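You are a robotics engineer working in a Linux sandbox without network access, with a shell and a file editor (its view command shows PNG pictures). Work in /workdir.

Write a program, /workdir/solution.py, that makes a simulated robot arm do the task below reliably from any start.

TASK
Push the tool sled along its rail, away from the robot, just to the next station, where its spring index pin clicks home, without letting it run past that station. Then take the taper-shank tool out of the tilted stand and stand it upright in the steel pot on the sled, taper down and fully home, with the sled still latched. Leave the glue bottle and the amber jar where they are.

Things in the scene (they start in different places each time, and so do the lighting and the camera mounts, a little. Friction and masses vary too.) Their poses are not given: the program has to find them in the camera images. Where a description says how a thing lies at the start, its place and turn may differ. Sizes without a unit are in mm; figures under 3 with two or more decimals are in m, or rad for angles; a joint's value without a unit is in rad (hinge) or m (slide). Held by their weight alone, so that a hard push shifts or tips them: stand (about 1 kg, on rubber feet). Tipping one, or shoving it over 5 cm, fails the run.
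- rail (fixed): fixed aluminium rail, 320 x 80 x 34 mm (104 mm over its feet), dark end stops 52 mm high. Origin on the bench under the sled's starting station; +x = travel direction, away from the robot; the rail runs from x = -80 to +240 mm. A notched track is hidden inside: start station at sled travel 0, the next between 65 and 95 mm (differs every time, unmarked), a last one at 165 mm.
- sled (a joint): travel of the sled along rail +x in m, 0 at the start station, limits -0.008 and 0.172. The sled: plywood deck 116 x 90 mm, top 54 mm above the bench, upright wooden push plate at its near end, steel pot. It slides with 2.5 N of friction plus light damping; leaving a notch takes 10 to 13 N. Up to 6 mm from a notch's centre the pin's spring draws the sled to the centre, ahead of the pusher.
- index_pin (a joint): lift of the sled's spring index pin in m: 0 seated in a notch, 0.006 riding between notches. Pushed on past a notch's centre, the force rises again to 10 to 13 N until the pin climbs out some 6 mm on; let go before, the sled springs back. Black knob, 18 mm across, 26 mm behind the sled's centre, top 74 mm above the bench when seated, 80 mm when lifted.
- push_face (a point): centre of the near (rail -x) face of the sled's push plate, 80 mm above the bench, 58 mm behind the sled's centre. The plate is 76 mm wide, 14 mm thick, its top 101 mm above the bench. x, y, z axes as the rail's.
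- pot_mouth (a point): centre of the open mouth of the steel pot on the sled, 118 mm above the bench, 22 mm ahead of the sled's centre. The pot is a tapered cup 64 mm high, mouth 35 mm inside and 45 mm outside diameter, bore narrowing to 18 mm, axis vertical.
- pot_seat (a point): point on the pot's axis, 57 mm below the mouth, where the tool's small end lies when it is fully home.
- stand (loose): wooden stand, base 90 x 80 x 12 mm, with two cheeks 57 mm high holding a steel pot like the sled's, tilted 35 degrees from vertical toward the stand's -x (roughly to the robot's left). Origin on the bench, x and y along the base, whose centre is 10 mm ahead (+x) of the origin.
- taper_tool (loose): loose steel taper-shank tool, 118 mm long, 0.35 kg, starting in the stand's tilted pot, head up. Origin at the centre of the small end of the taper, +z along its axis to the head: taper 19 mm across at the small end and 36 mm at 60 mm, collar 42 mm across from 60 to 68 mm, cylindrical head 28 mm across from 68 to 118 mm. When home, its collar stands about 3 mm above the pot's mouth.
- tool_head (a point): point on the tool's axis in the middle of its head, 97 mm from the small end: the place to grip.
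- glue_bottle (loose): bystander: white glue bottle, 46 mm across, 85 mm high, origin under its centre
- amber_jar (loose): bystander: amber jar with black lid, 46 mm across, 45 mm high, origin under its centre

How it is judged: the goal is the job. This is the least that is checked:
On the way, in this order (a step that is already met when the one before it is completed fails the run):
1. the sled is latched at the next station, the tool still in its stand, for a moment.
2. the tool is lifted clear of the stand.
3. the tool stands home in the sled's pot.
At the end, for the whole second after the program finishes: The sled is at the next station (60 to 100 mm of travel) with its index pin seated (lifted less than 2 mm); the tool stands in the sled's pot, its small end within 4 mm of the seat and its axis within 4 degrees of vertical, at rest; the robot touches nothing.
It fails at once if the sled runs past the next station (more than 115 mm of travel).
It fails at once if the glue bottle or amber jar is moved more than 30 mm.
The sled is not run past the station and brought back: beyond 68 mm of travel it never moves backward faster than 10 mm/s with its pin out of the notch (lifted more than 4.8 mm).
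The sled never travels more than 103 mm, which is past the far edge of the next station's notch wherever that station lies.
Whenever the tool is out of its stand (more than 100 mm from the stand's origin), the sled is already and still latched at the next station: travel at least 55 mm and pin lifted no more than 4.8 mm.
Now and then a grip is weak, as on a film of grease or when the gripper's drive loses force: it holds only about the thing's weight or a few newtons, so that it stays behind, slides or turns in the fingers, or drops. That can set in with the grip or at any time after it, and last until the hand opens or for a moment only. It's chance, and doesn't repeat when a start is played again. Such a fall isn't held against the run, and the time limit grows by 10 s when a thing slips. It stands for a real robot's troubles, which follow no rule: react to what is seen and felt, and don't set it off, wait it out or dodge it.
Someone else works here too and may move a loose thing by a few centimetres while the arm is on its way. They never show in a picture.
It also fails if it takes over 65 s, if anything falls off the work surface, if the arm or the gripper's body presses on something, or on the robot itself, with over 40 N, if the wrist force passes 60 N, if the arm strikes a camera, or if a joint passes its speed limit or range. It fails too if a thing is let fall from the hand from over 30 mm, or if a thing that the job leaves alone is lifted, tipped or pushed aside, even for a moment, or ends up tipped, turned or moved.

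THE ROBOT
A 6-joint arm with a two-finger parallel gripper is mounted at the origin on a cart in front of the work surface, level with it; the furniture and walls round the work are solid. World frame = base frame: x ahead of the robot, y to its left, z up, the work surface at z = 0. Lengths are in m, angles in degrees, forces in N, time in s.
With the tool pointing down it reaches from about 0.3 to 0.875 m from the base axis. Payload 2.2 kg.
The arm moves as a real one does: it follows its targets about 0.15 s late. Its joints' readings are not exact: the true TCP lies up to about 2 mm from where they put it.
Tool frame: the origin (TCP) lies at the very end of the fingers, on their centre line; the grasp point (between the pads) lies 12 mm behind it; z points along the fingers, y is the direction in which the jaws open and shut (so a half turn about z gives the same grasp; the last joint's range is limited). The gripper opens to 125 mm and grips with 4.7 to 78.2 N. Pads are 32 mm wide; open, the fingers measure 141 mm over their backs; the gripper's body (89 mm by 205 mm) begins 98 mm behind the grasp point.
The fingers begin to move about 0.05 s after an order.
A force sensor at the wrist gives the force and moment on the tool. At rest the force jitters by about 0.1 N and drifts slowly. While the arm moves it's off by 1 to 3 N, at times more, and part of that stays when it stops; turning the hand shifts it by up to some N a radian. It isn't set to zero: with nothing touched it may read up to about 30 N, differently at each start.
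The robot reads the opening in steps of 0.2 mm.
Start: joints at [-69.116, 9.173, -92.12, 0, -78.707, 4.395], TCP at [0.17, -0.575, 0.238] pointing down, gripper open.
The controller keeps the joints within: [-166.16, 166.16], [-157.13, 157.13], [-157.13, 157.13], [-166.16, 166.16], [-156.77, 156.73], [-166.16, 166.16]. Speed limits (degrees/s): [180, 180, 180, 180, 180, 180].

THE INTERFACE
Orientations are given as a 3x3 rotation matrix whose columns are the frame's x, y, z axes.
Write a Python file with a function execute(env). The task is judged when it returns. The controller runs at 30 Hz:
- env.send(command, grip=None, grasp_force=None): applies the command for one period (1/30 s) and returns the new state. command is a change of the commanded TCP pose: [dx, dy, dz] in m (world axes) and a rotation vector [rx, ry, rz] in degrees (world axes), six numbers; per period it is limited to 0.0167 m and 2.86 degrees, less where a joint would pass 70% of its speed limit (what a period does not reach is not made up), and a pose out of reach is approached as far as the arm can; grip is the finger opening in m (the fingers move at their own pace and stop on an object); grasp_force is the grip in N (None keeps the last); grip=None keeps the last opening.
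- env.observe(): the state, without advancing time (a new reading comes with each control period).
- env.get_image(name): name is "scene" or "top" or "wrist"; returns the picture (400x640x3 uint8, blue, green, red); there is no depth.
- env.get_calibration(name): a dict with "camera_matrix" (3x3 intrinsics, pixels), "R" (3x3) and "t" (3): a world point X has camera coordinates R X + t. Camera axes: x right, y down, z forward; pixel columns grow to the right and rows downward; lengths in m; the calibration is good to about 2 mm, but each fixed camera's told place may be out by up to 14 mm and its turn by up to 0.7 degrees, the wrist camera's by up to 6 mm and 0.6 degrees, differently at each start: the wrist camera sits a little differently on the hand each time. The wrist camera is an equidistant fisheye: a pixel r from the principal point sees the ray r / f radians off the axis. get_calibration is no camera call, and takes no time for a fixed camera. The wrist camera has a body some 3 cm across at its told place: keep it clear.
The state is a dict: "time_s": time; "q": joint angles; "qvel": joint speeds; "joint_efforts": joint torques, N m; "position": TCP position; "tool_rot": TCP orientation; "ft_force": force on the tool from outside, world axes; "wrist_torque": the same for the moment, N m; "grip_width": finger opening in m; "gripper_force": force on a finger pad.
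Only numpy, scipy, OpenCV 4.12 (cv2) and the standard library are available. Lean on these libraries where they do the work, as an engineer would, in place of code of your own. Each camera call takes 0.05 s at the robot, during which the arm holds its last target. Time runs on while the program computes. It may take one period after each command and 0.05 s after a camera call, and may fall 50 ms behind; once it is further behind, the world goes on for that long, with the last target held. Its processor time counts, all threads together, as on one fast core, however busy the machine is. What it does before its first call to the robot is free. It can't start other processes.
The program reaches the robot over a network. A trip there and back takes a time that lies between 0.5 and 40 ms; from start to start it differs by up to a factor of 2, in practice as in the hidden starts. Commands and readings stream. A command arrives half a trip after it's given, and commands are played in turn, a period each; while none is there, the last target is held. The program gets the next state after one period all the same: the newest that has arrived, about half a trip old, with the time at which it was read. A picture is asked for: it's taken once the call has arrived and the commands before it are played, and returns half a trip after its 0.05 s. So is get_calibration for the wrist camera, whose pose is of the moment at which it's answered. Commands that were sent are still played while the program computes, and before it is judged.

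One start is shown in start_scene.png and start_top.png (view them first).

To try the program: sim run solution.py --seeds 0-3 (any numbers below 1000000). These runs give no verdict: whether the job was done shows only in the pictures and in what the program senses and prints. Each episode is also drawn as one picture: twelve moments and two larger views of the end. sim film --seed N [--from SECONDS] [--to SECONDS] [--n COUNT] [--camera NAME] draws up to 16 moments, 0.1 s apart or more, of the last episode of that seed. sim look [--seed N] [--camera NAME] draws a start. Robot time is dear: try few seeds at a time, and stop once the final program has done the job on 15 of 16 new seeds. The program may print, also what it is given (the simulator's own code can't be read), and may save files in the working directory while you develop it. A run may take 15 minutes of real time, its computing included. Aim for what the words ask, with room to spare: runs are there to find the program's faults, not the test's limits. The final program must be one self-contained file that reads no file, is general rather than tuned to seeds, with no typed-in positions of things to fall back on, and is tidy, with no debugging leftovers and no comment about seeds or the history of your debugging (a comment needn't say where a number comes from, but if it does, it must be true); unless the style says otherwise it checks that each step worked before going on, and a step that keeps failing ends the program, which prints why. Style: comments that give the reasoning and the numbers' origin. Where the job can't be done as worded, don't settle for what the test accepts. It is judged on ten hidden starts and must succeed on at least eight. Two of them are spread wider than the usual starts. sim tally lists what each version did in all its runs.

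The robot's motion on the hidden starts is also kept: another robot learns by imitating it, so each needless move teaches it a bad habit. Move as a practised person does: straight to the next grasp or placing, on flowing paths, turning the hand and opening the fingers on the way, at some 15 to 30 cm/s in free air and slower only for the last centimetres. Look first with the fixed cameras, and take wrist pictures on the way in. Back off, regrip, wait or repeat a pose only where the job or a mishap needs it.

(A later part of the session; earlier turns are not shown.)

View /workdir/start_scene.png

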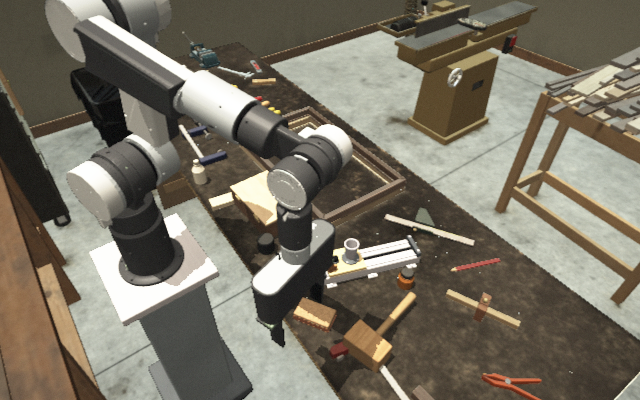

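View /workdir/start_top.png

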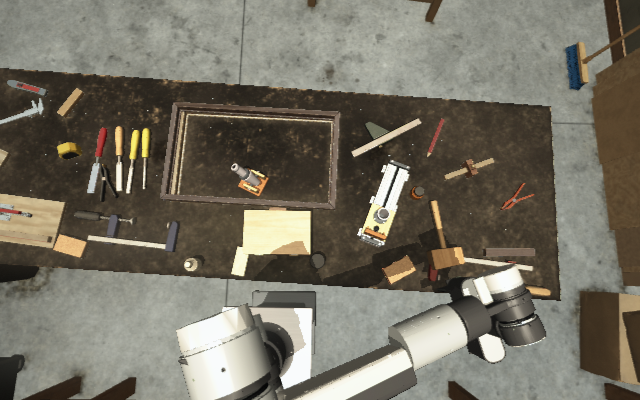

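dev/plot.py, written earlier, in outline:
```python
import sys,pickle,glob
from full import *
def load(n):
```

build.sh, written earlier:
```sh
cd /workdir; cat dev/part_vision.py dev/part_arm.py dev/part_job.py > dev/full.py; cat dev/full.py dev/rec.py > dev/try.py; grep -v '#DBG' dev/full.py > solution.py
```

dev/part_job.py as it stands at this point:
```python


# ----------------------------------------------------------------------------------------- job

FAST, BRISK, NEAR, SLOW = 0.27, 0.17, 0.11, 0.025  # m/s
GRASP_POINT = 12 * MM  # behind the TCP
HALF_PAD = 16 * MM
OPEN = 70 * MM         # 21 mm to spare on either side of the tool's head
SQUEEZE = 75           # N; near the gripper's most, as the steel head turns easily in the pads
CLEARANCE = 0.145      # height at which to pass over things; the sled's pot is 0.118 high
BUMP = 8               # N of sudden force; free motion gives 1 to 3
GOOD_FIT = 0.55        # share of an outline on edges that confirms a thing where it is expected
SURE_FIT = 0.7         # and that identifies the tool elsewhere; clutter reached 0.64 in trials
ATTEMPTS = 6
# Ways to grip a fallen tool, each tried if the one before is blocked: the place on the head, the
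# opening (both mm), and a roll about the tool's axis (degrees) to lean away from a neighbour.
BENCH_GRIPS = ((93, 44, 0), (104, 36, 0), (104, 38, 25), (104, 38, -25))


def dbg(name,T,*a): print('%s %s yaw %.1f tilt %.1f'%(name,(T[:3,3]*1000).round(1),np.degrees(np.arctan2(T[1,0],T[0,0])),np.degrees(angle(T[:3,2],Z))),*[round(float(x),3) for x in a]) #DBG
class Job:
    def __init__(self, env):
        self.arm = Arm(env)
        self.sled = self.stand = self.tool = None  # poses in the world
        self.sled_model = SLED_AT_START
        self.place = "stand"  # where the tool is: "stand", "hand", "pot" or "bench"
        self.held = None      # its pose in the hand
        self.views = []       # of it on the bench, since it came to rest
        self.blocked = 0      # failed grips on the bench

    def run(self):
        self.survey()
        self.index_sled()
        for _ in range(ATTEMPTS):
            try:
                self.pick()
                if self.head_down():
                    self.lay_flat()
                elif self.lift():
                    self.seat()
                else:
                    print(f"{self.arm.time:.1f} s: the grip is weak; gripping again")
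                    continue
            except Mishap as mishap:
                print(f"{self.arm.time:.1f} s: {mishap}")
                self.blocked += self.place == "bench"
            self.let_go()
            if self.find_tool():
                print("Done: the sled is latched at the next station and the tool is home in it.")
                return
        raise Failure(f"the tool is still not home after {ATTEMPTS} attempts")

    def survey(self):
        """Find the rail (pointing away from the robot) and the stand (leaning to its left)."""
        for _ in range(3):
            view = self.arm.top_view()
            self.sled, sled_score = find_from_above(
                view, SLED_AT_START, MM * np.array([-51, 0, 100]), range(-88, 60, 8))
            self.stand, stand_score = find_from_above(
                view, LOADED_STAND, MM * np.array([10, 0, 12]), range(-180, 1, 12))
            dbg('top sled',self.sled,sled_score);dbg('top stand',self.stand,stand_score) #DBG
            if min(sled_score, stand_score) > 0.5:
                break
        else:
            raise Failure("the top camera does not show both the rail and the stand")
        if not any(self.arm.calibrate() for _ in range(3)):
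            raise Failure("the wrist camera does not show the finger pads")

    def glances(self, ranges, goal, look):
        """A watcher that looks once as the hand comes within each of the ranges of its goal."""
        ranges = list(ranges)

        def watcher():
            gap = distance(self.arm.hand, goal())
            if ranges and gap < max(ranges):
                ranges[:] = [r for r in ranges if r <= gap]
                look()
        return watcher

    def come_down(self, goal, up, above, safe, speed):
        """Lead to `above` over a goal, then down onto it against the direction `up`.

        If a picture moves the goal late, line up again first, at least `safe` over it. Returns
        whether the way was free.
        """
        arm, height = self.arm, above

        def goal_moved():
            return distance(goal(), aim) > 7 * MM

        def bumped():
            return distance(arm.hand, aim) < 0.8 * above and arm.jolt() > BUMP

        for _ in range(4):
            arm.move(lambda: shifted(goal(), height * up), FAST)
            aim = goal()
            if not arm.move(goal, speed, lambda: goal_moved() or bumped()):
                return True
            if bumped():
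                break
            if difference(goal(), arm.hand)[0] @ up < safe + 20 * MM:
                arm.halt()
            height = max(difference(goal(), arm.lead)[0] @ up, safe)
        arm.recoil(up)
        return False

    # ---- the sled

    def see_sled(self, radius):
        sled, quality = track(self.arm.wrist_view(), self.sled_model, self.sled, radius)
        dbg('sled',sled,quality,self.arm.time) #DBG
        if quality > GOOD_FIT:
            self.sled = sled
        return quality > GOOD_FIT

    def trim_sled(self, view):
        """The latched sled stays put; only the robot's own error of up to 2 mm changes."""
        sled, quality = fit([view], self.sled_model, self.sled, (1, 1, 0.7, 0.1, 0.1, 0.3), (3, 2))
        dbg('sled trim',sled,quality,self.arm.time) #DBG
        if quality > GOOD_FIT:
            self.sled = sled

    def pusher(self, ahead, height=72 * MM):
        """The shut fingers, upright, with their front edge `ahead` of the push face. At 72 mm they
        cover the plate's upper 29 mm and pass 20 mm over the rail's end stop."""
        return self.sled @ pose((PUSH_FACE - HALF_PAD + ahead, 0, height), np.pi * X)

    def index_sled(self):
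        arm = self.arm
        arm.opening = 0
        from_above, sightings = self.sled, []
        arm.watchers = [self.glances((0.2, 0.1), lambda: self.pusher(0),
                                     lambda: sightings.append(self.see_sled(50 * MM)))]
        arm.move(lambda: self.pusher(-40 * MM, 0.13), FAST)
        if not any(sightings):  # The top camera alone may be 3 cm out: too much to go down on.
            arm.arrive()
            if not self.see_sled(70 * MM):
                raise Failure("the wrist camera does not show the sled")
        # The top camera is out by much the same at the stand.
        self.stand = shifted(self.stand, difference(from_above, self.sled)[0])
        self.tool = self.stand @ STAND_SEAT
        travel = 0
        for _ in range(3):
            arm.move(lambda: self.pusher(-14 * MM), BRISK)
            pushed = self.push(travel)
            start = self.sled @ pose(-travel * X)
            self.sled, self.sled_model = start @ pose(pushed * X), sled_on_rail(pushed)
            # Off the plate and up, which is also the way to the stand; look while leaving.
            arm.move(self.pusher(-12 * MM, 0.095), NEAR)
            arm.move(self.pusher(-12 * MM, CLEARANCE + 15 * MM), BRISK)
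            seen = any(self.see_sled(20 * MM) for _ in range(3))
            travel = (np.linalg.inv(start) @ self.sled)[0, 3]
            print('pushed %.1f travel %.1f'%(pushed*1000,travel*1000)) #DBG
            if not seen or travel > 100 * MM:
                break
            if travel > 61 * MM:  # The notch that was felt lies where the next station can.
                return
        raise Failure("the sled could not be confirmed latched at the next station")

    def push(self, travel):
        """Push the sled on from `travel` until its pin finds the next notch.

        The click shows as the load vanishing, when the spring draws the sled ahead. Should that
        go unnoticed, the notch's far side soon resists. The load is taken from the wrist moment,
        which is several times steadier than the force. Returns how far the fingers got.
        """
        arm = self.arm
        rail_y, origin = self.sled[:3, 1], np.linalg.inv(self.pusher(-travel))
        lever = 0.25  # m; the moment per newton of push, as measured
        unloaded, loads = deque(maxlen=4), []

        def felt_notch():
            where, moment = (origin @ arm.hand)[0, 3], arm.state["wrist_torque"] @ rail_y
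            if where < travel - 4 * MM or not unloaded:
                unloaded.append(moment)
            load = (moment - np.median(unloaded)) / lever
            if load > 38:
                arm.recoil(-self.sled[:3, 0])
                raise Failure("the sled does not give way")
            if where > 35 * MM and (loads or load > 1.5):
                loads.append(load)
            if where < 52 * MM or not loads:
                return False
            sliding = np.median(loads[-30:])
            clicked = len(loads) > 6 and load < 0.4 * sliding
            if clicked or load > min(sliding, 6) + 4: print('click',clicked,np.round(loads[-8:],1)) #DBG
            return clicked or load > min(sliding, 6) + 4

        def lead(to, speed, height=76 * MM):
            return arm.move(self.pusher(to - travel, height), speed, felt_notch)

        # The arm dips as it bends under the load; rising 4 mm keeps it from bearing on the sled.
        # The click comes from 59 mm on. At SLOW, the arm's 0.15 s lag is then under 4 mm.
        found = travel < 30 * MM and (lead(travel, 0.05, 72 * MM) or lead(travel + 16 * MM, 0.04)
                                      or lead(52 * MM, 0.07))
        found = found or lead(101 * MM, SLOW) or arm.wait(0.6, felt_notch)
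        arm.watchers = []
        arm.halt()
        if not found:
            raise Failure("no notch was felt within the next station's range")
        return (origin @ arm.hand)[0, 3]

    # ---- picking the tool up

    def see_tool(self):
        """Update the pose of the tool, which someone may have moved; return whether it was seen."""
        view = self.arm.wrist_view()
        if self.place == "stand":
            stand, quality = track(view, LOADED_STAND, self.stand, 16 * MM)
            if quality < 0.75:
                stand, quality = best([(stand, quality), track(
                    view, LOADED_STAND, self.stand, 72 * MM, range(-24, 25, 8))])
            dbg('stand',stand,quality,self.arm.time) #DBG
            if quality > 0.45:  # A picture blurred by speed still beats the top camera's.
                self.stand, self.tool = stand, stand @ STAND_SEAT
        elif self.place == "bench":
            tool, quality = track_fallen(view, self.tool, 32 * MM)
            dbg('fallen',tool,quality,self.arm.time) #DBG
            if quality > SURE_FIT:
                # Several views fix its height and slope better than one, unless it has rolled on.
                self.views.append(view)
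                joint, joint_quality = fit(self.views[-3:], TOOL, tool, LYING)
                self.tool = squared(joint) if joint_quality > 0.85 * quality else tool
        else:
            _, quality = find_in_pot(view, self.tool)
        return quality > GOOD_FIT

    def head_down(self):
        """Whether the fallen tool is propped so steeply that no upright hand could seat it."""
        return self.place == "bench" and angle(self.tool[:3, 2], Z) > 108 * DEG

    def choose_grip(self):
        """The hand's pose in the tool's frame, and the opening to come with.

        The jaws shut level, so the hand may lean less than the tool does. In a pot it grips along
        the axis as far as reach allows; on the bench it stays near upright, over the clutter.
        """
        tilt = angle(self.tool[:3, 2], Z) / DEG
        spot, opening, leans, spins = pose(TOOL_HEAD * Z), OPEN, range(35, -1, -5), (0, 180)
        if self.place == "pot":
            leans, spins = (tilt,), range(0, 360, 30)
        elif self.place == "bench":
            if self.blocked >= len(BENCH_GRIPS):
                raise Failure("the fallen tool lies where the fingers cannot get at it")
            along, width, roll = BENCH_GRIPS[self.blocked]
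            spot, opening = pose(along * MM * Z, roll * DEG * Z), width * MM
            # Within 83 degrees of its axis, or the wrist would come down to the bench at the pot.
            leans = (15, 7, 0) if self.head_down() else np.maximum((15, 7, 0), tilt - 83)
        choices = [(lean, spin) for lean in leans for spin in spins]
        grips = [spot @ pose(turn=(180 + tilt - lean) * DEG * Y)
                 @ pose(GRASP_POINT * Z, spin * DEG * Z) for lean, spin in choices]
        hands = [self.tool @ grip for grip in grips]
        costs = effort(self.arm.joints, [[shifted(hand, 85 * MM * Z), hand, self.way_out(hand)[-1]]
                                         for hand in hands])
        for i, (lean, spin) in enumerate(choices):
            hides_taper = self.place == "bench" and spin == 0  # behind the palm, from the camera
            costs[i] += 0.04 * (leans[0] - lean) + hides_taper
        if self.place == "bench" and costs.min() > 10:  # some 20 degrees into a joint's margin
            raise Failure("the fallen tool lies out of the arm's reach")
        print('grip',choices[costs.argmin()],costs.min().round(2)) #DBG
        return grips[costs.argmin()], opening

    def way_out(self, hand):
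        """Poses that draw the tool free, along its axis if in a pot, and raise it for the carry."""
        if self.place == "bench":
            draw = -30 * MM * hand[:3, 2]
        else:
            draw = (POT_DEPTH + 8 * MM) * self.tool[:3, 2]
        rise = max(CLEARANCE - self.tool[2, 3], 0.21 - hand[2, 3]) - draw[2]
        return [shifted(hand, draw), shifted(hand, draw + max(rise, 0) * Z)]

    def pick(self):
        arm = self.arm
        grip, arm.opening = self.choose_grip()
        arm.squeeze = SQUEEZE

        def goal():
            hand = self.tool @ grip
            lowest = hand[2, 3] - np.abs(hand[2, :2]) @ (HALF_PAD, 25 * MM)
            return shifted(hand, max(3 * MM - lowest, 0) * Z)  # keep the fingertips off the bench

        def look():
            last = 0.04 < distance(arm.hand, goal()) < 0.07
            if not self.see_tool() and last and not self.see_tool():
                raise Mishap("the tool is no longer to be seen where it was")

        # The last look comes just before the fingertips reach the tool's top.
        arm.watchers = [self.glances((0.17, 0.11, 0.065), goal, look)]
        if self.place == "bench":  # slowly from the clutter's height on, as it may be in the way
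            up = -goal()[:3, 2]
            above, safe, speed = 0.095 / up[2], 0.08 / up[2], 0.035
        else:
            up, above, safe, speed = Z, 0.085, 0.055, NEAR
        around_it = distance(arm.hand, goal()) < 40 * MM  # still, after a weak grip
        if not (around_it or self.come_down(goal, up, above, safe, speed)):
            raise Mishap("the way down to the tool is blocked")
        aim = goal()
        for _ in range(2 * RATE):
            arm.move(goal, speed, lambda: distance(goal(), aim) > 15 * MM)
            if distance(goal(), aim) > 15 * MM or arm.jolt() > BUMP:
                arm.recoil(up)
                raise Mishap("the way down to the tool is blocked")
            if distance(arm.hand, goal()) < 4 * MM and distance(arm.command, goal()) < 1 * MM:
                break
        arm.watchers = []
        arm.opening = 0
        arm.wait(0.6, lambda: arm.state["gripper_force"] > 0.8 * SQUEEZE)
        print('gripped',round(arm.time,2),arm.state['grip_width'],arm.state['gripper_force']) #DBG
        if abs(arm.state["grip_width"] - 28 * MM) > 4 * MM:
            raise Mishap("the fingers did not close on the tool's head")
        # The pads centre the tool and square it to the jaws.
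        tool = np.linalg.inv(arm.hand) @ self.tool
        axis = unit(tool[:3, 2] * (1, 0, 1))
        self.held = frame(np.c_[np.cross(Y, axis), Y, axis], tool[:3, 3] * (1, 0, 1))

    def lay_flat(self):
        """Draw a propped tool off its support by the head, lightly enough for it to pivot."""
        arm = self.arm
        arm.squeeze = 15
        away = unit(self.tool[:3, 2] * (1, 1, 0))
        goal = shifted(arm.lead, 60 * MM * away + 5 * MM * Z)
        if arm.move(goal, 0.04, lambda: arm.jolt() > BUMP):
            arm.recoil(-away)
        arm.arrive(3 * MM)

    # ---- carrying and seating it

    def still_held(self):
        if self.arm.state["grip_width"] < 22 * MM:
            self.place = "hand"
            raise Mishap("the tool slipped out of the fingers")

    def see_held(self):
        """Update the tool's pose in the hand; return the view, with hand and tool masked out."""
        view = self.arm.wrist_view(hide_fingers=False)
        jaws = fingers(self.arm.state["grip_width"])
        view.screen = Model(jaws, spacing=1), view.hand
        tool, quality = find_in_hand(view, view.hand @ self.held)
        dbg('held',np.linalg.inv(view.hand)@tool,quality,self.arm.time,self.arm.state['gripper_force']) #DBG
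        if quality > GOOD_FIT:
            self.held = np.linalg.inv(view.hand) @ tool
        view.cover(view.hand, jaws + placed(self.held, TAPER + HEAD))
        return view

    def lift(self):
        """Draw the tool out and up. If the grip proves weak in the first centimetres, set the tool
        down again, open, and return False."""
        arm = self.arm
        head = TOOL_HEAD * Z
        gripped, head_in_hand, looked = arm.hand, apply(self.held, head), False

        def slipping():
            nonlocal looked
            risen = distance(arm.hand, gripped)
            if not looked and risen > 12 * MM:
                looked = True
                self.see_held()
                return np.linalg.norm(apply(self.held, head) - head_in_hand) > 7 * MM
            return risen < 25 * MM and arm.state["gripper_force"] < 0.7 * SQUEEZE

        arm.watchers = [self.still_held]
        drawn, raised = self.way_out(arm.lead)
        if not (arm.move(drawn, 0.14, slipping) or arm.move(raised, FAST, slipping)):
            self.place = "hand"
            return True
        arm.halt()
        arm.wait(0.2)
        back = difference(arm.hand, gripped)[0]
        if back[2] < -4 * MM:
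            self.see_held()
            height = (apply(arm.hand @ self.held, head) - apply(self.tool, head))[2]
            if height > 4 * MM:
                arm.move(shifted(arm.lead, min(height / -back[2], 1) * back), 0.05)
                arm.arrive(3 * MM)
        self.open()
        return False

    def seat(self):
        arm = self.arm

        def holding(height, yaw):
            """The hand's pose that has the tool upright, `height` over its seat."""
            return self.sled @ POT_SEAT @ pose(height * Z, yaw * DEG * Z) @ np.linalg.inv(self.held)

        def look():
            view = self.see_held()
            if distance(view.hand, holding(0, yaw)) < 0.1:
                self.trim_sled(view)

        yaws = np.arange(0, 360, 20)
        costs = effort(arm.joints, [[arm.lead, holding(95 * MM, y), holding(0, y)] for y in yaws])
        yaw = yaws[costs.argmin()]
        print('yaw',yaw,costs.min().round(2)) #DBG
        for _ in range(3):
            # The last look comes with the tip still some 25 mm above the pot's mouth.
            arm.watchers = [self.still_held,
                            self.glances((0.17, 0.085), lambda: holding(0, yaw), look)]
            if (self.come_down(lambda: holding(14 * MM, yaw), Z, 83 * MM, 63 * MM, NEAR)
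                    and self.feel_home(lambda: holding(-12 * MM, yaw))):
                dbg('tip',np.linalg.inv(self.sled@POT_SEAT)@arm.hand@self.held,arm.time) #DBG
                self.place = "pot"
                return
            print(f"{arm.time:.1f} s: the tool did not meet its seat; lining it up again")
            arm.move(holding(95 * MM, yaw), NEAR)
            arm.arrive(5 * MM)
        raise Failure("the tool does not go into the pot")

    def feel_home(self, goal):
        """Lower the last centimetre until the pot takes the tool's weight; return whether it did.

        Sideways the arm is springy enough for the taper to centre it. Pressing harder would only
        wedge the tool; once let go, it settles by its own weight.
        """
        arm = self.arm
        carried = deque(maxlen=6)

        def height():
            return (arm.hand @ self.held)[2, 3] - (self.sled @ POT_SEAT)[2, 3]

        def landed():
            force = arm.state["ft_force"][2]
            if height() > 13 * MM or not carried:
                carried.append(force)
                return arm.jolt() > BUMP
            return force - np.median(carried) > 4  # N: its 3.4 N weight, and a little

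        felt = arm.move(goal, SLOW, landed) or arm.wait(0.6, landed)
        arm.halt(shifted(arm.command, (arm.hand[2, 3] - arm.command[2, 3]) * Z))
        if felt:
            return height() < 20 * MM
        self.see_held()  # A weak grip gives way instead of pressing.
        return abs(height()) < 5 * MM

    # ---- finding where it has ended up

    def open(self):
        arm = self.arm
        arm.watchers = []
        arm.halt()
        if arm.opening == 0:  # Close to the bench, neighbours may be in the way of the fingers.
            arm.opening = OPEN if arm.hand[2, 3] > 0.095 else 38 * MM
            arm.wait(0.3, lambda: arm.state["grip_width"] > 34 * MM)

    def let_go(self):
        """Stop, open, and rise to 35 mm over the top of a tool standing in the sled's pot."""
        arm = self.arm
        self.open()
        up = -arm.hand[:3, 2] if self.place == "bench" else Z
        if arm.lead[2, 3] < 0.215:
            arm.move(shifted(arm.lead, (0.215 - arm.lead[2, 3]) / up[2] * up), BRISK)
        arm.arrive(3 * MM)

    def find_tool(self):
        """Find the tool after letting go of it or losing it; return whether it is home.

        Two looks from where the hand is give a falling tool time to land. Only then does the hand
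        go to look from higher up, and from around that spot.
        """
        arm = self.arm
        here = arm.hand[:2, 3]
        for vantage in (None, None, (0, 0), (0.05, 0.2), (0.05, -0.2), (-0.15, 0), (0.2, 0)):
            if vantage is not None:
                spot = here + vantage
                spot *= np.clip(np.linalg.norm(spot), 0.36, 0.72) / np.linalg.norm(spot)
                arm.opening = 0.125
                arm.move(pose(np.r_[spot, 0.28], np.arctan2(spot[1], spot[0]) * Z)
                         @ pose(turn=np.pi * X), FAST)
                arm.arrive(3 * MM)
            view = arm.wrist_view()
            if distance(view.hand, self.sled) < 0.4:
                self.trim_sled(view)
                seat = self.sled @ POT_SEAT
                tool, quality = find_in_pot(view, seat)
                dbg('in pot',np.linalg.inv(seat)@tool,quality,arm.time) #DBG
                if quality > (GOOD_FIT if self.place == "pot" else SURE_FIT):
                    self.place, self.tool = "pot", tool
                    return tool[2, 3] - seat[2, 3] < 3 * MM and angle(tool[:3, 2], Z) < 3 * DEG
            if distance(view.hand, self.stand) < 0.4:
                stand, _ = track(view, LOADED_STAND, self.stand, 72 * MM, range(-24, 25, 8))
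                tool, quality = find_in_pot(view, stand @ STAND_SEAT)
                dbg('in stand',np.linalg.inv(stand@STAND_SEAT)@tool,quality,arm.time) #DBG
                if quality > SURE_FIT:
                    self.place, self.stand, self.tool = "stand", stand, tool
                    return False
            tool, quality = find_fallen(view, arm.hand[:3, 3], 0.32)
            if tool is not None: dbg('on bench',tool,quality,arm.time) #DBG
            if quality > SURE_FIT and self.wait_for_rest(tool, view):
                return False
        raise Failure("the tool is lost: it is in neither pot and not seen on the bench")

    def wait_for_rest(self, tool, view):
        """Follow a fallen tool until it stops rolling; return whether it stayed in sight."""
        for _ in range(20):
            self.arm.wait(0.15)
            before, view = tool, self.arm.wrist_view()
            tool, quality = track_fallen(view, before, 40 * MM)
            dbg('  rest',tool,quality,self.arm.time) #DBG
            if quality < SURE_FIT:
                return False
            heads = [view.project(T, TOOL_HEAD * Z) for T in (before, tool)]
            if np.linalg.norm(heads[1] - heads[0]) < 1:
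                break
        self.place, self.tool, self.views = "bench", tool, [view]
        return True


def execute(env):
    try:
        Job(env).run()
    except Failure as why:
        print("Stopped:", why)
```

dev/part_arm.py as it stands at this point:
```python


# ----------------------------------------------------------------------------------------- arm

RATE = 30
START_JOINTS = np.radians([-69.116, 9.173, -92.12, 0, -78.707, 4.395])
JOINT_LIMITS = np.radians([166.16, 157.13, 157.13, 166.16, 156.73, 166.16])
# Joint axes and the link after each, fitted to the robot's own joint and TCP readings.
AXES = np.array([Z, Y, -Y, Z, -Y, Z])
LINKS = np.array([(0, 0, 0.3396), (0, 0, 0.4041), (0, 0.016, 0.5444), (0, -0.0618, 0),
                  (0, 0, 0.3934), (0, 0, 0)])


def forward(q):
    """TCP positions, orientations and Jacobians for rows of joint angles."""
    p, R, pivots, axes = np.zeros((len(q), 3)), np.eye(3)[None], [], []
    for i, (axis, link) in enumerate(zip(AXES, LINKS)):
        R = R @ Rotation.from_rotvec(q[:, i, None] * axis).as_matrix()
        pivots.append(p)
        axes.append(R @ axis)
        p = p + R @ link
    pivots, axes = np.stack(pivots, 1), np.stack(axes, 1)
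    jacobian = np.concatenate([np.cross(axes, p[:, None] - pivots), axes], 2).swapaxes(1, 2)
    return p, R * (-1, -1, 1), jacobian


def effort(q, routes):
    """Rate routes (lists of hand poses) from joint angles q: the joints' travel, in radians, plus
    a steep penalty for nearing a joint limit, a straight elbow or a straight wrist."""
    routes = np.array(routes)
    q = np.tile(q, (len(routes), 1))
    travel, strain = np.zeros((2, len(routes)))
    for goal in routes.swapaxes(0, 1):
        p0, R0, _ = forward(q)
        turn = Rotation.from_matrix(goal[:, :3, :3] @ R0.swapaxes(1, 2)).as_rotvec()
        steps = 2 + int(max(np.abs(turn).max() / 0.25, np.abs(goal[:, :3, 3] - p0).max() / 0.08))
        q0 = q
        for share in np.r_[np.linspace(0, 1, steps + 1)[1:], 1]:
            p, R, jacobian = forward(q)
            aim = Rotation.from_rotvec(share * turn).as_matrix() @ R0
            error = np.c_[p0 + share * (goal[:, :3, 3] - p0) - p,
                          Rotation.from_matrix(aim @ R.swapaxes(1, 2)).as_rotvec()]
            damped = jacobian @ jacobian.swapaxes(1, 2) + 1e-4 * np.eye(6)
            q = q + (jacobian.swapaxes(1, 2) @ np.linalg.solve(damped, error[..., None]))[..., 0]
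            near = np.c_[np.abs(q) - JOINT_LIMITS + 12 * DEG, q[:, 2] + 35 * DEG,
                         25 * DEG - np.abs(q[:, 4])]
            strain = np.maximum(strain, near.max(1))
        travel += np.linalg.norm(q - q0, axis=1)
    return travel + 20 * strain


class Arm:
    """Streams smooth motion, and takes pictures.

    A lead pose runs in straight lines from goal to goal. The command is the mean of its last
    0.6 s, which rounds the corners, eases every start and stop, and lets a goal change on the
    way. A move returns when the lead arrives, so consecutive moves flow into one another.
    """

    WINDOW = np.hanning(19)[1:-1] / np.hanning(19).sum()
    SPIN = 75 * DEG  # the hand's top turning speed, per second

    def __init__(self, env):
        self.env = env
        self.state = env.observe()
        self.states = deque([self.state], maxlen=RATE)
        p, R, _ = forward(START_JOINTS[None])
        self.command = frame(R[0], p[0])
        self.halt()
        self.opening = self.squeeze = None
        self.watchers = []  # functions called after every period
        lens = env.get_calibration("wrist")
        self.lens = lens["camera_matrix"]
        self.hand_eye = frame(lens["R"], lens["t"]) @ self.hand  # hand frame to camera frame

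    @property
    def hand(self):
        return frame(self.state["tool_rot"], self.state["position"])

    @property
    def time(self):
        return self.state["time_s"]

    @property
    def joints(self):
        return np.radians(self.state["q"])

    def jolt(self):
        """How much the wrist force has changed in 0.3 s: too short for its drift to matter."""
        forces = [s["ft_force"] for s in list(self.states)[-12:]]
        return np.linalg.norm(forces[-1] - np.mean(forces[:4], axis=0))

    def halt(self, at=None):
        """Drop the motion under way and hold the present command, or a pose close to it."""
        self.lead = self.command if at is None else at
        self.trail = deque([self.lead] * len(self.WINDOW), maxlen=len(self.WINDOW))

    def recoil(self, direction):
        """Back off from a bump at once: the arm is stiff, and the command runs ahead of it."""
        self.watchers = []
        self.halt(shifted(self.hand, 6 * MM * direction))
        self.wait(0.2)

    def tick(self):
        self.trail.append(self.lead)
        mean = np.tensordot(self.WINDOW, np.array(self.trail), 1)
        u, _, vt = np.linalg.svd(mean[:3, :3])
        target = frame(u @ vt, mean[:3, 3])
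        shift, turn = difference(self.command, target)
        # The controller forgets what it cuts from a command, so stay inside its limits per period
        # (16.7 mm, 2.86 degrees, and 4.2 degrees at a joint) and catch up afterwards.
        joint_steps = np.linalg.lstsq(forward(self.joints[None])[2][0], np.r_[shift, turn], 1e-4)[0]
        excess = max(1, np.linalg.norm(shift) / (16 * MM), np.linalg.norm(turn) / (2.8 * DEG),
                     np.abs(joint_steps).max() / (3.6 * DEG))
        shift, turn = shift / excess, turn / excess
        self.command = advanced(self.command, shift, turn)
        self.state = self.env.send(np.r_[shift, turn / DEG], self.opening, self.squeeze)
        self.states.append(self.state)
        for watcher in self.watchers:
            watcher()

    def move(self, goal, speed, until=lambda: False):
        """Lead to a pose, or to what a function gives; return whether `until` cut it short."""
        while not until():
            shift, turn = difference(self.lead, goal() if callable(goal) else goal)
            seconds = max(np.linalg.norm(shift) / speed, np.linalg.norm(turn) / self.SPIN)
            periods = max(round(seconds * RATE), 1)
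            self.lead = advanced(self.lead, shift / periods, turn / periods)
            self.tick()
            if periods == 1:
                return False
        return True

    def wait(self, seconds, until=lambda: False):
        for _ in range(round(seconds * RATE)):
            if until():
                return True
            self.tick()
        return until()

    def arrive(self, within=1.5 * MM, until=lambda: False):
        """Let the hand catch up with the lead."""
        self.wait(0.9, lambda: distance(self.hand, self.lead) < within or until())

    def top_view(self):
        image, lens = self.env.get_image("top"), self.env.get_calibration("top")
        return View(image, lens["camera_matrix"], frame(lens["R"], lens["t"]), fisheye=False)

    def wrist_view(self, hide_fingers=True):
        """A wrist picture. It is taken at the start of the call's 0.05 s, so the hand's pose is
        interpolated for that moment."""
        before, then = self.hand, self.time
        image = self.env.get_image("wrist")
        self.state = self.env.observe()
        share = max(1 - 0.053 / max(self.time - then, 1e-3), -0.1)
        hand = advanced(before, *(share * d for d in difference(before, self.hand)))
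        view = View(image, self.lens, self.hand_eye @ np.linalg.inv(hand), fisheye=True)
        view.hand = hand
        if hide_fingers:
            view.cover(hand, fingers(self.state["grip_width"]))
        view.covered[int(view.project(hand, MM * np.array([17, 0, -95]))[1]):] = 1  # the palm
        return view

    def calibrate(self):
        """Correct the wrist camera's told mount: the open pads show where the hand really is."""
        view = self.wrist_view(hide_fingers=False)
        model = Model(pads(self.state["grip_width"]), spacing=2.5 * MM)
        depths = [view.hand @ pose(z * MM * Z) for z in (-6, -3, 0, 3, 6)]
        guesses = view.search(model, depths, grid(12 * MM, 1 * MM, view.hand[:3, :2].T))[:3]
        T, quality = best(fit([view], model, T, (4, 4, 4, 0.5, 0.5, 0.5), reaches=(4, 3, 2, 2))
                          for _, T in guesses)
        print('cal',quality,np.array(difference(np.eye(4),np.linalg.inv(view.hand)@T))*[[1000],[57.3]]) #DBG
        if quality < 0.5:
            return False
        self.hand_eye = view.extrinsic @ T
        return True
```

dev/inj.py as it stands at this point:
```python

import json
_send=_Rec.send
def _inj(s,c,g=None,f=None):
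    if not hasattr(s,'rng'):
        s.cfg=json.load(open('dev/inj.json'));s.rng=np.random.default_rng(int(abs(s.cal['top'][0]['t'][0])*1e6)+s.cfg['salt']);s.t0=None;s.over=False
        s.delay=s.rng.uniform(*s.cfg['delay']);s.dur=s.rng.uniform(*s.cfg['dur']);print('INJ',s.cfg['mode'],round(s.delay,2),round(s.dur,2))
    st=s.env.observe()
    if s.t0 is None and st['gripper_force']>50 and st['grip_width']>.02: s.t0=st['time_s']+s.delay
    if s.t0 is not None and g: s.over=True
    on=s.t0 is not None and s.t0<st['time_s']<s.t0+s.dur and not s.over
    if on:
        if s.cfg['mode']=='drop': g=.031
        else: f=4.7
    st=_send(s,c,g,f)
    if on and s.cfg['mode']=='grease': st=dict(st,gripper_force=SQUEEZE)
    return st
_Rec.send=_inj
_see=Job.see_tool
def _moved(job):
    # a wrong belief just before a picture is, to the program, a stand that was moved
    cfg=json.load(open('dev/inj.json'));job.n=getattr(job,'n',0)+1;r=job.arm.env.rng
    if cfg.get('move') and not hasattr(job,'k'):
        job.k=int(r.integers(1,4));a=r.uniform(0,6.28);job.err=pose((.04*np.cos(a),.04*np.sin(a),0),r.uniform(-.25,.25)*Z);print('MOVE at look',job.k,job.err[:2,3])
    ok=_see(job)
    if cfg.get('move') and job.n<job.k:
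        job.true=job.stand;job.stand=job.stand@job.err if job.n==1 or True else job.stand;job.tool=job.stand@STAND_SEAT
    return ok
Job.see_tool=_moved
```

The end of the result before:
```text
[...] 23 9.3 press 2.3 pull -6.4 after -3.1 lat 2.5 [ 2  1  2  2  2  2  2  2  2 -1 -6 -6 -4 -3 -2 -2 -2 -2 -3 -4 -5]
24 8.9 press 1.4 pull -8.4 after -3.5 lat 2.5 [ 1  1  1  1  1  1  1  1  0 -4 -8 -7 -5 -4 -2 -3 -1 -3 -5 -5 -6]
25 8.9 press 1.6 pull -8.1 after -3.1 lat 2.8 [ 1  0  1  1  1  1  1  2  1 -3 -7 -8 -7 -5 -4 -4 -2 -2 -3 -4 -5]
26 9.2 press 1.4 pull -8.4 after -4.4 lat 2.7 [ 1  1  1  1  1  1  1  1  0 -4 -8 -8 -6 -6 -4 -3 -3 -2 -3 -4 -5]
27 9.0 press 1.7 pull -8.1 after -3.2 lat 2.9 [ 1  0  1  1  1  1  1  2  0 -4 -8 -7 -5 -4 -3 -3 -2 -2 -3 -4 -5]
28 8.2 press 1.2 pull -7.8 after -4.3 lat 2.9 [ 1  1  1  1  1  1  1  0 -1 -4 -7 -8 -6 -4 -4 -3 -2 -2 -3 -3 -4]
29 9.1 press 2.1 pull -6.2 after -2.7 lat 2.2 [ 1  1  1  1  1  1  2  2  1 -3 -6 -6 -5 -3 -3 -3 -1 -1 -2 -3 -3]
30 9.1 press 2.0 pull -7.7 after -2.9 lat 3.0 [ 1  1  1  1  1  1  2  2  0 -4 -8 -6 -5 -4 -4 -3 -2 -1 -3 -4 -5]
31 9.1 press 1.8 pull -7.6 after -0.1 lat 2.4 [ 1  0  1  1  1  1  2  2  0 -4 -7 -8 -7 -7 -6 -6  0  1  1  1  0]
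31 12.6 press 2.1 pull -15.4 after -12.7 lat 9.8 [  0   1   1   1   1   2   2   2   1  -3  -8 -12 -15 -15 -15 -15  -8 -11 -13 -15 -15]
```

```bash
cd /workdir && cat > dev/pull2.py <<'E'
from plot import *
np.set_printoptions(precision=1,suppress=True,linewidth=220)
for run in (sys.argv[1:] or [0]+list(range(5,32))):
    log,pics,cal=load(run);g=lambda k:np.array([l[0][k] for l in log]);F=g('ft_force');t=g('time_s');w=g('grip_width');G=g('gripper_force');P=g('position');R=g('tool_rot')
    for i in np.flatnonzero((G[1:]>40)&(G[:-1]<40)&(w[1:]>.02))+1:
        if abs(P[i,2]-.11)>.02 or i+26>len(t):continue
        d=F[i:i+45]-F[i-6:i-2].mean(0)
        print(run,'%.1f'%t[i],'fz min %.1f'%d[:,2].min(),'Gmin %.1f'%G[i+1:i+18].min(),d[6:45:2,2].round(0).astype(int), G[i:i+20:2].round(0).astype(int))
E
python3 dev/pull2.py
```

```text
0 10.6 fz min -7.3 Gmin 50.0 [ 2  4  1 -5 -6 -6 -2 -4 -6 -7 -6 -4 -2 -4 -3 -3 -3 -5 -5 -5] [50 50 50 50 50 50 50 50 50 50]
5 8.2 fz min -7.4 Gmin 65.0 [ 1  0 -6 -7 -4 -4 -4 -5 -6 -5 -6 -4 -4 -3 -2 -2 -3 -3 -3 -4] [65 65 65 65 65 65 65 65 65 65]
6 8.5 fz min -8.0 Gmin 65.0 [ 1  0 -7 -7 -5 -4 -4 -5 -5 -5 -4 -5 -3 -4 -2 -1 -3 -4 -5 -4] [65 65 65 65 65 65 65 65 65 65]
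7 9.1 fz min -6.2 Gmin 65.0 [ 2  1 -6 -4 -4 -1 -2 -4 -4 -3 -5 -3 -2 -3 -3 -2 -4 -4 -4 -2] [65 65 65 65 65 65 65 65 65 65]
8 9.1 fz min -6.3 Gmin 64.9 [ 2  1 -6 -4 -4 -3 -3 -5 -4 -4 -2 -2 -3 -2 -1 -3 -2 -2 -2 -4] [65 65 65 65 65 65 65 65 65 65]
9 8.6 fz min -6.4 Gmin 65.0 [ 2  1 -6 -5 -4 -1 -4 -5 -4 -4 -4 -3 -3 -1 -1 -2 -2 -4 -2 -2] [65 65 65 65 65 65 65 65 65 65]
10 9.3 fz min -7.5 Gmin 0.0 [ 1  1 -2 -2 -2  1  0  0  0  0  0  0  2  4  3  1 -7 -6 -5 -2] [65 65 65 42 29 28 28 28  0  0]
10 10.2 fz min -7.7 Gmin 65.0 [ 3  3  1 -8 -7 -5 -3 -4 -6 -5 -4 -4 -4 -4 -4 -2 -2 -4 -4 -4] [65 65 65 65 65 65 65 65 65 65]
11 8.7 fz min -5.3 Gmin 65.0 [ 1  0 -5 -4 -3 -3 -2 -3 -4 -3 -4 -2 -2 -3 -2 -1 -3 -4 -4 -3] [65 65 65 65 65 65 65 65 65 65]
12 9.5 fz min -4.9 Gmin 65.0 [ 2  1 -5 -4 -3 -1 -2 -4 -2 -4 -3 -3 -3 -1  0 -2 -2 -3 -2 -3] [65 65 65 65 65 65 65 65 65 65]
13 9.3 fz min -6.5 Gmin 65.0 [ 1  0 -7 -5 -4 -2 -3 -5 -5 -3 -4 -2 -3 -3 -2 -3 -5 -5 -2 -2] [65 65 65 65 65 65 65 65 65 65]
14 9.0 fz min -6.3 Gmin 65.0 [ 2  1 -4 -5 -3 -1 -2 -4 -4 -3 -3 -2 -3 -3  0 -2 -3 -2 -3 -2] [65 65 65 65 65 65 65 65 65 65]
15 8.7 fz min -7.3 Gmin 65.0 [ 1  0 -6 -6 -3 -4 -4 -5 -4 -5 -4 -3 -2 -2 -1 -3 -3 -3 -3 -4] [65 65 65 65 65 65 65 65 65 65]
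16 9.5 fz min -6.1 Gmin 65.0 [ 3  2 -4 -5 -4 -1 -2 -5 -4 -5 -2 -4 -4 -2  0 -3 -3 -4  1  2] [65 65 65 65 65 65 65 65 65 65]
17 9.2 fz min -6.5 Gmin 65.0 [ 1  1 -6 -5 -5 -2 -3 -6 -5 -4 -5 -4 -4 -2 -3 -2 -3 -3 -3 -4] [65 65 65 65 65 65 65 65 65 65]
18 10.0 fz min -7.6 Gmin 65.0 [ 2  2 -6 -6 -3 -4 -4 -5 -4 -5 -4 -4 -3 -2 -1 -3 -4 -4 -4 -2] [65 65 65 65 65 65 65 65 65 65]
19 9.2 fz min -6.5 Gmin 75.0 [ 1  1 -6 -5 -5 -2 -3 -6 -5 -4 -5 -4 -4 -2 -3 -2 -3 -3 -3 -4] [75 75 75 75 75 75 75 75 75 75]
20 9.6 fz min -4.5 Gmin 4.7 [ 1  0 -5 -3 -3 -1 -3 -4 -4 -4 -4 -3 -2 -3 -1 -1 -1 -1 -3 -3] [75  5  5  5  5  5  5  5  5  5]
21 8.6 fz min -7.9 Gmin 4.7 [ 2  1 -6 -8 -8 -3 -3 -4 -4 -4 -4 -4 -4 -2 -2 -2 -2 -2 -1 -1] [75 75  5  5  5  5  5  5  5  5]
21 10.4 fz min -1.2 Gmin 0.0 [ 2  2  2  2  2  2  2  2  1  2  2  2  2  2  2 -1 -1  0  0  2] [75  0  0  0  0  0  0  0  0  0]
21 11.3 fz min -2.7 Gmin 0.0 [ 0  0 -3 -2 -2  0  0  1  0  0  0  1  1  0  0  0  0  0  1  1] [75 75 75 75 44 34 33 33  0  0]
21 12.7 fz min -7.1 Gmin 75.0 [ 1  1 -6 -6 -4 -3 -5 -5 -4 -5 -4 -4 -4 -5 -3 -5 -5 -5 -5 -4] [75 75 75 75 75 75 75 75 75 75]
22 9.8 fz min -7.1 Gmin 0.0 [ 1  1 -5 -7 -6 -6  1  1  0  0  1  0 -1 -1 -1 -1  0  1  1  1] [75 75  5  5  5  5  5  5  5  0]
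22 13.3 fz min -6.5 Gmin 75.0 [ 1  1 -6 -5 -5 -2 -4 -6 -5 -5 -4 -4 -3 -2 -3 -4 -6 -4 -3 -6] [75 75 75 75 75 75 75 75 75 75]
23 9.3 fz min -5.9 Gmin 75.0 [ 2  2 -6 -5 -2 -3 -3 -5 -4 -3 -3 -2 -2 -2 -1 -2 -3 -2 -2 -1] [75 75 75 75 75 75 75 75 75 75]
24 8.9 fz min -7.2 Gmin 75.0 [ 1  1 -7 -5 -3 -2 -5 -5 -4 -4 -4 -4 -3 -5 -3 -3 -3 -2 -2 -4] [75 75 75 75 75 75 75 75 75 75]
25 8.9 fz min -7.4 Gmin 75.0 [ 1  1 -6 -7 -4 -3 -4 -6 -5 -4 -4 -3 -4 -4 -2 -3 -2 -4 -4 -5] [75 75 75 75 75 75 75 75 75 75]
26 9.2 fz min -7.3 Gmin 75.0 [ 1  1 -7 -7 -4 -3 -3 -6 -5 -5 -5 -3 -3 -5  1  2  1 -2  1 -1] [75 75 75 75 75 75 75 75 75 75]
27 9.0 fz min -6.8 Gmin 75.0 [ 1  0 -7 -5 -4 -2 -4 -5 -5 -3  0  0  1  2  0  1  2  0  0  0] [75 75 75 75 75 75 75 75 75 75]
28 8.2 fz min -6.5 Gmin 75.0 [ 1  0 -5 -5 -3 -3 -4 -4 -5 -6 -4 -4 -3 -3 -2 -2 -5 -3 -3 -5] [75 75 75 75 75 75 75 75 75 75]
29 9.1 fz min -4.8 Gmin 75.0 [ 2  1 -4 -4 -3 -1 -2 -3 -5 -3 -3 -3 -4  0  1 -2 -4 -2 -2 -2] [75 75 75 75 75 75 75 75 75 75]
30 9.1 fz min -6.5 Gmin 75.0 [ 2  1 -7 -5 -4 -3 -4 -5 -4 -4  0  0  1  1  1  1  1  0  0  0] [75 75 75 75 75 75 75 75 75 75]
31 9.1 fz min -6.4 Gmin 0.0 [ 2  0 -6 -6 -6  1  1  0 -1  0  0  0  0 -2 -1 -2 -1  0  0  0] [75 75 75 67 60 59 59 59  0  0]
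31 12.6 fz min -18.1 Gmin 75.0 [  1   1  -7 -15 -18 -10 -16 -16 -15 -14 -15 -14 -13 -12 -11 -11 -13 -13 -12 -13] [75 75 75 75 75 75 75 75 75 75]
```

```bash
cd /workdir && cp dev/part_job.py dev/part_job_v3.py && python3 - <<'E'
p='dev/part_job.py';s=open(p).read()
def rep(a,b):
    global s
    assert s.count(a)==1,a
    s=s.replace(a,b)
rep('''BUMP = 8               # N of sudden force; free motion gives 1 to 3
''','''FIRM = 0.9 * SQUEEZE   # a sound grip reads its full force, so anything less is a weak one
BUMP = 8               # N of sudden force; free motion gives up to 5
SNAG = 10.5            # N of load; raising the tool gives up to 8, with the stand on it over 12
''')
rep('''SURE_FIT = 0.7         # and that identifies the tool elsewhere; clutter reached 0.64 in trials
''','''SURE_FIT = 0.7         # and that identifies the tool elsewhere; clutter seldom passes 0.65
''')
rep('''        self.held = None      # its pose in the hand
''','''        self.held = None      # its pose in the hand
        self.unladen = None   # the vertical wrist force just before it was gripped
''')
rep('''        for _ in range(ATTEMPTS):
            try:
                self.pick()
                if self.head_down():
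                    self.lay_flat()
                elif self.lift():
                    self.seat()
                else:
                    print(f"{self.arm.time:.1f} s: the grip is weak; gripping again")
                    continue
''','''        for attempt in range(ATTEMPTS):
            try:
                self.pick()
                if attempt > 0 and self.place != "bench":
                    self.loosen()
                if self.head_down():
                    self.lay_flat()
                elif self.lift():
                    self.seat()
                else:
                    continue
''')
rep('''        arm.opening = 0
        arm.wait(0.6, lambda: arm.state["gripper_force"] > 0.8 * SQUEEZE)
''','''        arm.opening, self.unladen = 0, arm.state["ft_force"][2]
        arm.wait(0.6, lambda: arm.state["gripper_force"] > FIRM)
''')
rep('''    def lay_flat(self):
''','''    def loosen(self):
        """Twist the gripped tool in its pot. A slip can drive it into the taper, which then holds
        well enough to lift the stand; once it turns, it comes free."""
        arm = self.arm
        tool = arm.hand @ self.held
        turn = np.copysign(12 * DEG, arm.joints[5])  # the way that unwinds the last joint
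        arm.move(tool @ pose(1.5 * MM * Z, turn * Z) @ np.linalg.inv(tool) @ arm.lead, SLOW)
        arm.wait(0.45)

    def lay_flat(self):
''')
a=s.index('    def lift(self):');b=s.index('    def seat(self):')
s=s[:a]+'''    def lift(self):
        """Draw the tool out and up. If it sticks, or the grip proves weak in the first
        centimetres, set it down again, open, and return False."""
        arm = self.arm
        head = TOOL_HEAD * Z
        start, gripped, head_in_hand = arm.lead, arm.hand, apply(self.held, head)
        looked, trouble = False, None

        def in_trouble():
            nonlocal looked, trouble
            risen = distance(arm.hand, gripped)
            if self.place != "bench" and self.unladen - arm.state["ft_force"][2] > SNAG:
                trouble = "the tool sticks in its pot"
                arm.halt(start)
            elif risen < 25 * MM and arm.state["gripper_force"] < FIRM:
                trouble = "the grip is weak"
            elif risen > 11 * MM and not looked:
                looked = True
                self.see_held()
                if np.linalg.norm(apply(self.held, head) - head_in_hand) > 7 * MM:
                    trouble = "the tool slides in the fingers"
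            return trouble

        # At 8 cm/s the hand can still stop before pads that slide run off the head, 33 mm up.
        arm.watchers = [self.still_held]
        drawn, raised = self.way_out(start)
        if not (arm.move(drawn, 0.08, in_trouble) or arm.move(raised, FAST, in_trouble)):
            self.place = "hand"
            return True
        print(f"{arm.time:.1f} s: {trouble}; gripping again")
        arm.halt()
        arm.wait(0.2)
        back = difference(arm.command, start)[0]
        if back[2] < -4 * MM:  # Go back down only as far as the tool has come up.
            self.see_held()
            height = (apply(arm.hand @ self.held, head) - apply(self.tool, head))[2]
            if height > 4 * MM:
                arm.move(shifted(arm.lead, min(height / -back[2], 1) * back), 0.05)
                arm.arrive(3 * MM)
        self.open()
        return False

'''+s[b:]
open(p,'w').write(s)
p='dev/part_arm.py';s=open(p).read()
rep('''    def arrive(self, within=1.5 * MM, until=lambda: False):
        """Let the hand catch up with the lead."""
        self.wait(0.9, lambda: distance(self.hand, self.lead) < within or until())''','''    def arrive(self, within=1.5 * MM):
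        """Let the hand catch up with the lead."""
        self.wait(0.9, lambda: distance(self.hand, self.lead) < within)''')
rep('''        """A wrist picture. It is taken at the start of the call's 0.05 s, so the hand's pose is
        interpolated for that moment."""''','''        """A wrist picture. It is taken some 0.05 s before the reading that follows it, so the
        hand's pose is interpolated for that moment."""''')
open(p,'w').write(s)
E
grep -n "arrive(" dev/part_job.py
cat >> dev/inj.py <<'E'
_lift=Job.lift
def _ram(job):
    cfg=json.load(open('dev/inj.json'))
    if cfg.get('ram') and not hasattr(job,'rammed'):
        job.rammed=1;arm=job.arm;f0=arm.state['ft_force'];ax=job.tool[:3,2];start=arm.lead
        arm.move(shifted(arm.lead,-.012*ax),.006,lambda:(arm.state['ft_force']-f0)@ax>cfg['ram']);arm.halt();arm.wait(.2);print('RAM',(arm.state['ft_force']-f0)@ax)
        arm.move(start,.02);arm.wait(.6)
    return _lift(job)
Job.lift=_ram
E
echo '{"mode":"grease","delay":[100,100],"dur":[1,1],"salt":1,"move":0,"ram":28}' > dev/inj.json
sh dev/build.sh; F="grep -v -e ^.....\[ -e ^....cal -e top.s -e ^....sled -e drawn -e click -e ^....stand -e ^....pushed"; sim run dev/try_inject.py --seeds 22,26 | $F; python3 dev/pull2.py 32 33
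```

```text
140:            arm.arrive()
337:        arm.arrive(3 * MM)
396:                arm.arrive(3 * MM)
427:            arm.arrive(5 * MM)
473:        arm.arrive(3 * MM)
490:                arm.arrive(3 * MM)
seed 22: ran (26.72 s, 0.52 s of it while the program computed)
  peaks (forces smoothed over 0.04 s; joint_speed as a share of its limit): {'wrist_N': 31.5, 'joint_speed': 0.26}
  printed:
    INJ grease 100.0 1.0
    grip (35, 0) 2.2
    gripped 9.03 0.026989 75.03864537924528
    RAM 30.14302688869314
    12.3 s: the tool sticks in its pot; gripping again
    held [ 0.4  0.1 85.5] yaw 180.0 tilt 179.8 0.762 12.525 74.983
    grip (35, 0) 0.59
    13.6 s: the way down to the tool is blocked
    in stand [-0.2 -0.2 -0.5] yaw -0.0 tilt 0.2 0.804 14.742
    grip (35, 0) 0.48
    gripped 16.42 0.026989 75.05535867065191
    17.4 s: the tool sticks in its pot; gripping again
    held [ 2.  -0.1 85. ] yaw 180.0 tilt 178.9 0.8 17.667 75.002
    grip (35, 0) 0.72
    18.8 s: the way down to the tool is blocked
    in stand [-0.2  0.  -0.6] yaw 0.0 tilt 0.2 0.814 19.958
    grip (35, 0) 0.65
    gripped 21.73 0.026989 75.05517784506083
    22.8 s: the tool sticks in its pot; gripping again
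    held [ 2.1 -0.2 85.5] yaw 180.0 tilt 178.7 0.896 23.008 75.003
    grip (35, 0) 0.72
    24.2 s: the way down to the tool is blocked
    in stand [-0.2 -0.  -0.8] yaw 0.0 tilt 0.2 0.857 25.367
    Stopped: the tool is still not home after 6 attempts
    data/run_32_263.pkl
seed 26: ran (27.54 s, 0.44 s of it while the program computed)
  peaks (forces smoothed over 0.04 s; joint_speed as a share of its limit): {'wrist_N': 33.07, 'joint_speed': 0.27}
  printed:
    INJ grease 100.0 1.0
    grip (35, 0) 2.08
    gripped 9.94 0.026989 75.05523405969143
    RAM 30.902180470875816
    13.0 s: the tool sticks in its pot; gripping again
    held [ 0.1  0.2 85.6] yaw -180.0 tilt 179.7 0.804 13.267 74.998
    grip (35, 0) 0.61
    14.3 s: the way down to the tool is blocked
    in stand [-0.2 -0.1 -0.7] yaw -0.0 tilt 0.1 0.785 15.433
    grip (35, 0) 0.48
    gripped 17.11 0.026989 75.05895305424929
    18.1 s: the tool sticks in its pot; gripping again
    held [ 0.3  0.2 85.5] yaw -180.0 tilt 179.8 0.757 18.392 75.001
    grip (35, 0) 0.74
    19.6 s: the way down to the tool is blocked
    in stand [-0.5  0.  -0.6] yaw 0.0 tilt 0.3 0.822 20.758
    grip (35, 0) 0.64
    gripped 22.53 0.026989 75.05559280514717
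    23.6 s: the tool sticks in its pot; gripping again
    held [ 0.4  0.  85.5] yaw 180.0 tilt 179.4 0.772 23.817 74.999
    grip (35, 0) 0.74
    25.1 s: the way down to the tool is blocked
    in stand [-0.4  0.  -0.8] yaw 0.0 tilt 0.3 0.815 26.183
    Stopped: the tool is still not home after 6 attempts
    data/run_33_375.pkl
2 run
32 9.0 fz min 0.6 Gmin 75.0 [ 2  2  3  5  6  8  9 10 12 13 15 16 18 19 20 21 22 23 24 25] [75 75 75 75 75 75 75 75 75 75]
32 16.4 fz min -14.1 Gmin 75.0 [  2   2   4   3   3   3   4   4   3   1  -1  -5 -11 -14 -13 -12 -13 -13 -13 -13] [75 75 75 75 75 75 75 75 75 75]
32 21.7 fz min -13.7 Gmin 75.0 [  2   2   3   3   3   2   4   4   2   2  -1  -5  -9 -13 -13 -12 -14 -13 -13 -13] [75 75 75 75 75 75 75 75 75 75]
33 9.9 fz min 0.5 Gmin 75.0 [ 2  3  4  5  7  8  9 10 12 13 14 15 17 18 20 21 22 24 25 26] [75 75 75 75 75 75 75 75 75 75]
33 17.1 fz min -15.2 Gmin 75.0 [  1   2   3   2   2   3   2   2   2   1  -2  -6 -11 -14 -14 -14 -14 -15 -14 -14] [75 75 75 75 75 75 75 75 75 75]
33 22.5 fz min -14.7 Gmin 75.0 [  2   2   2   2   3   3   3   3   2   1  -2  -5 -10 -14 -14 -13 -14 -15 -14 -14] [75 75 75 75 75 75 75 75 75 75]
```

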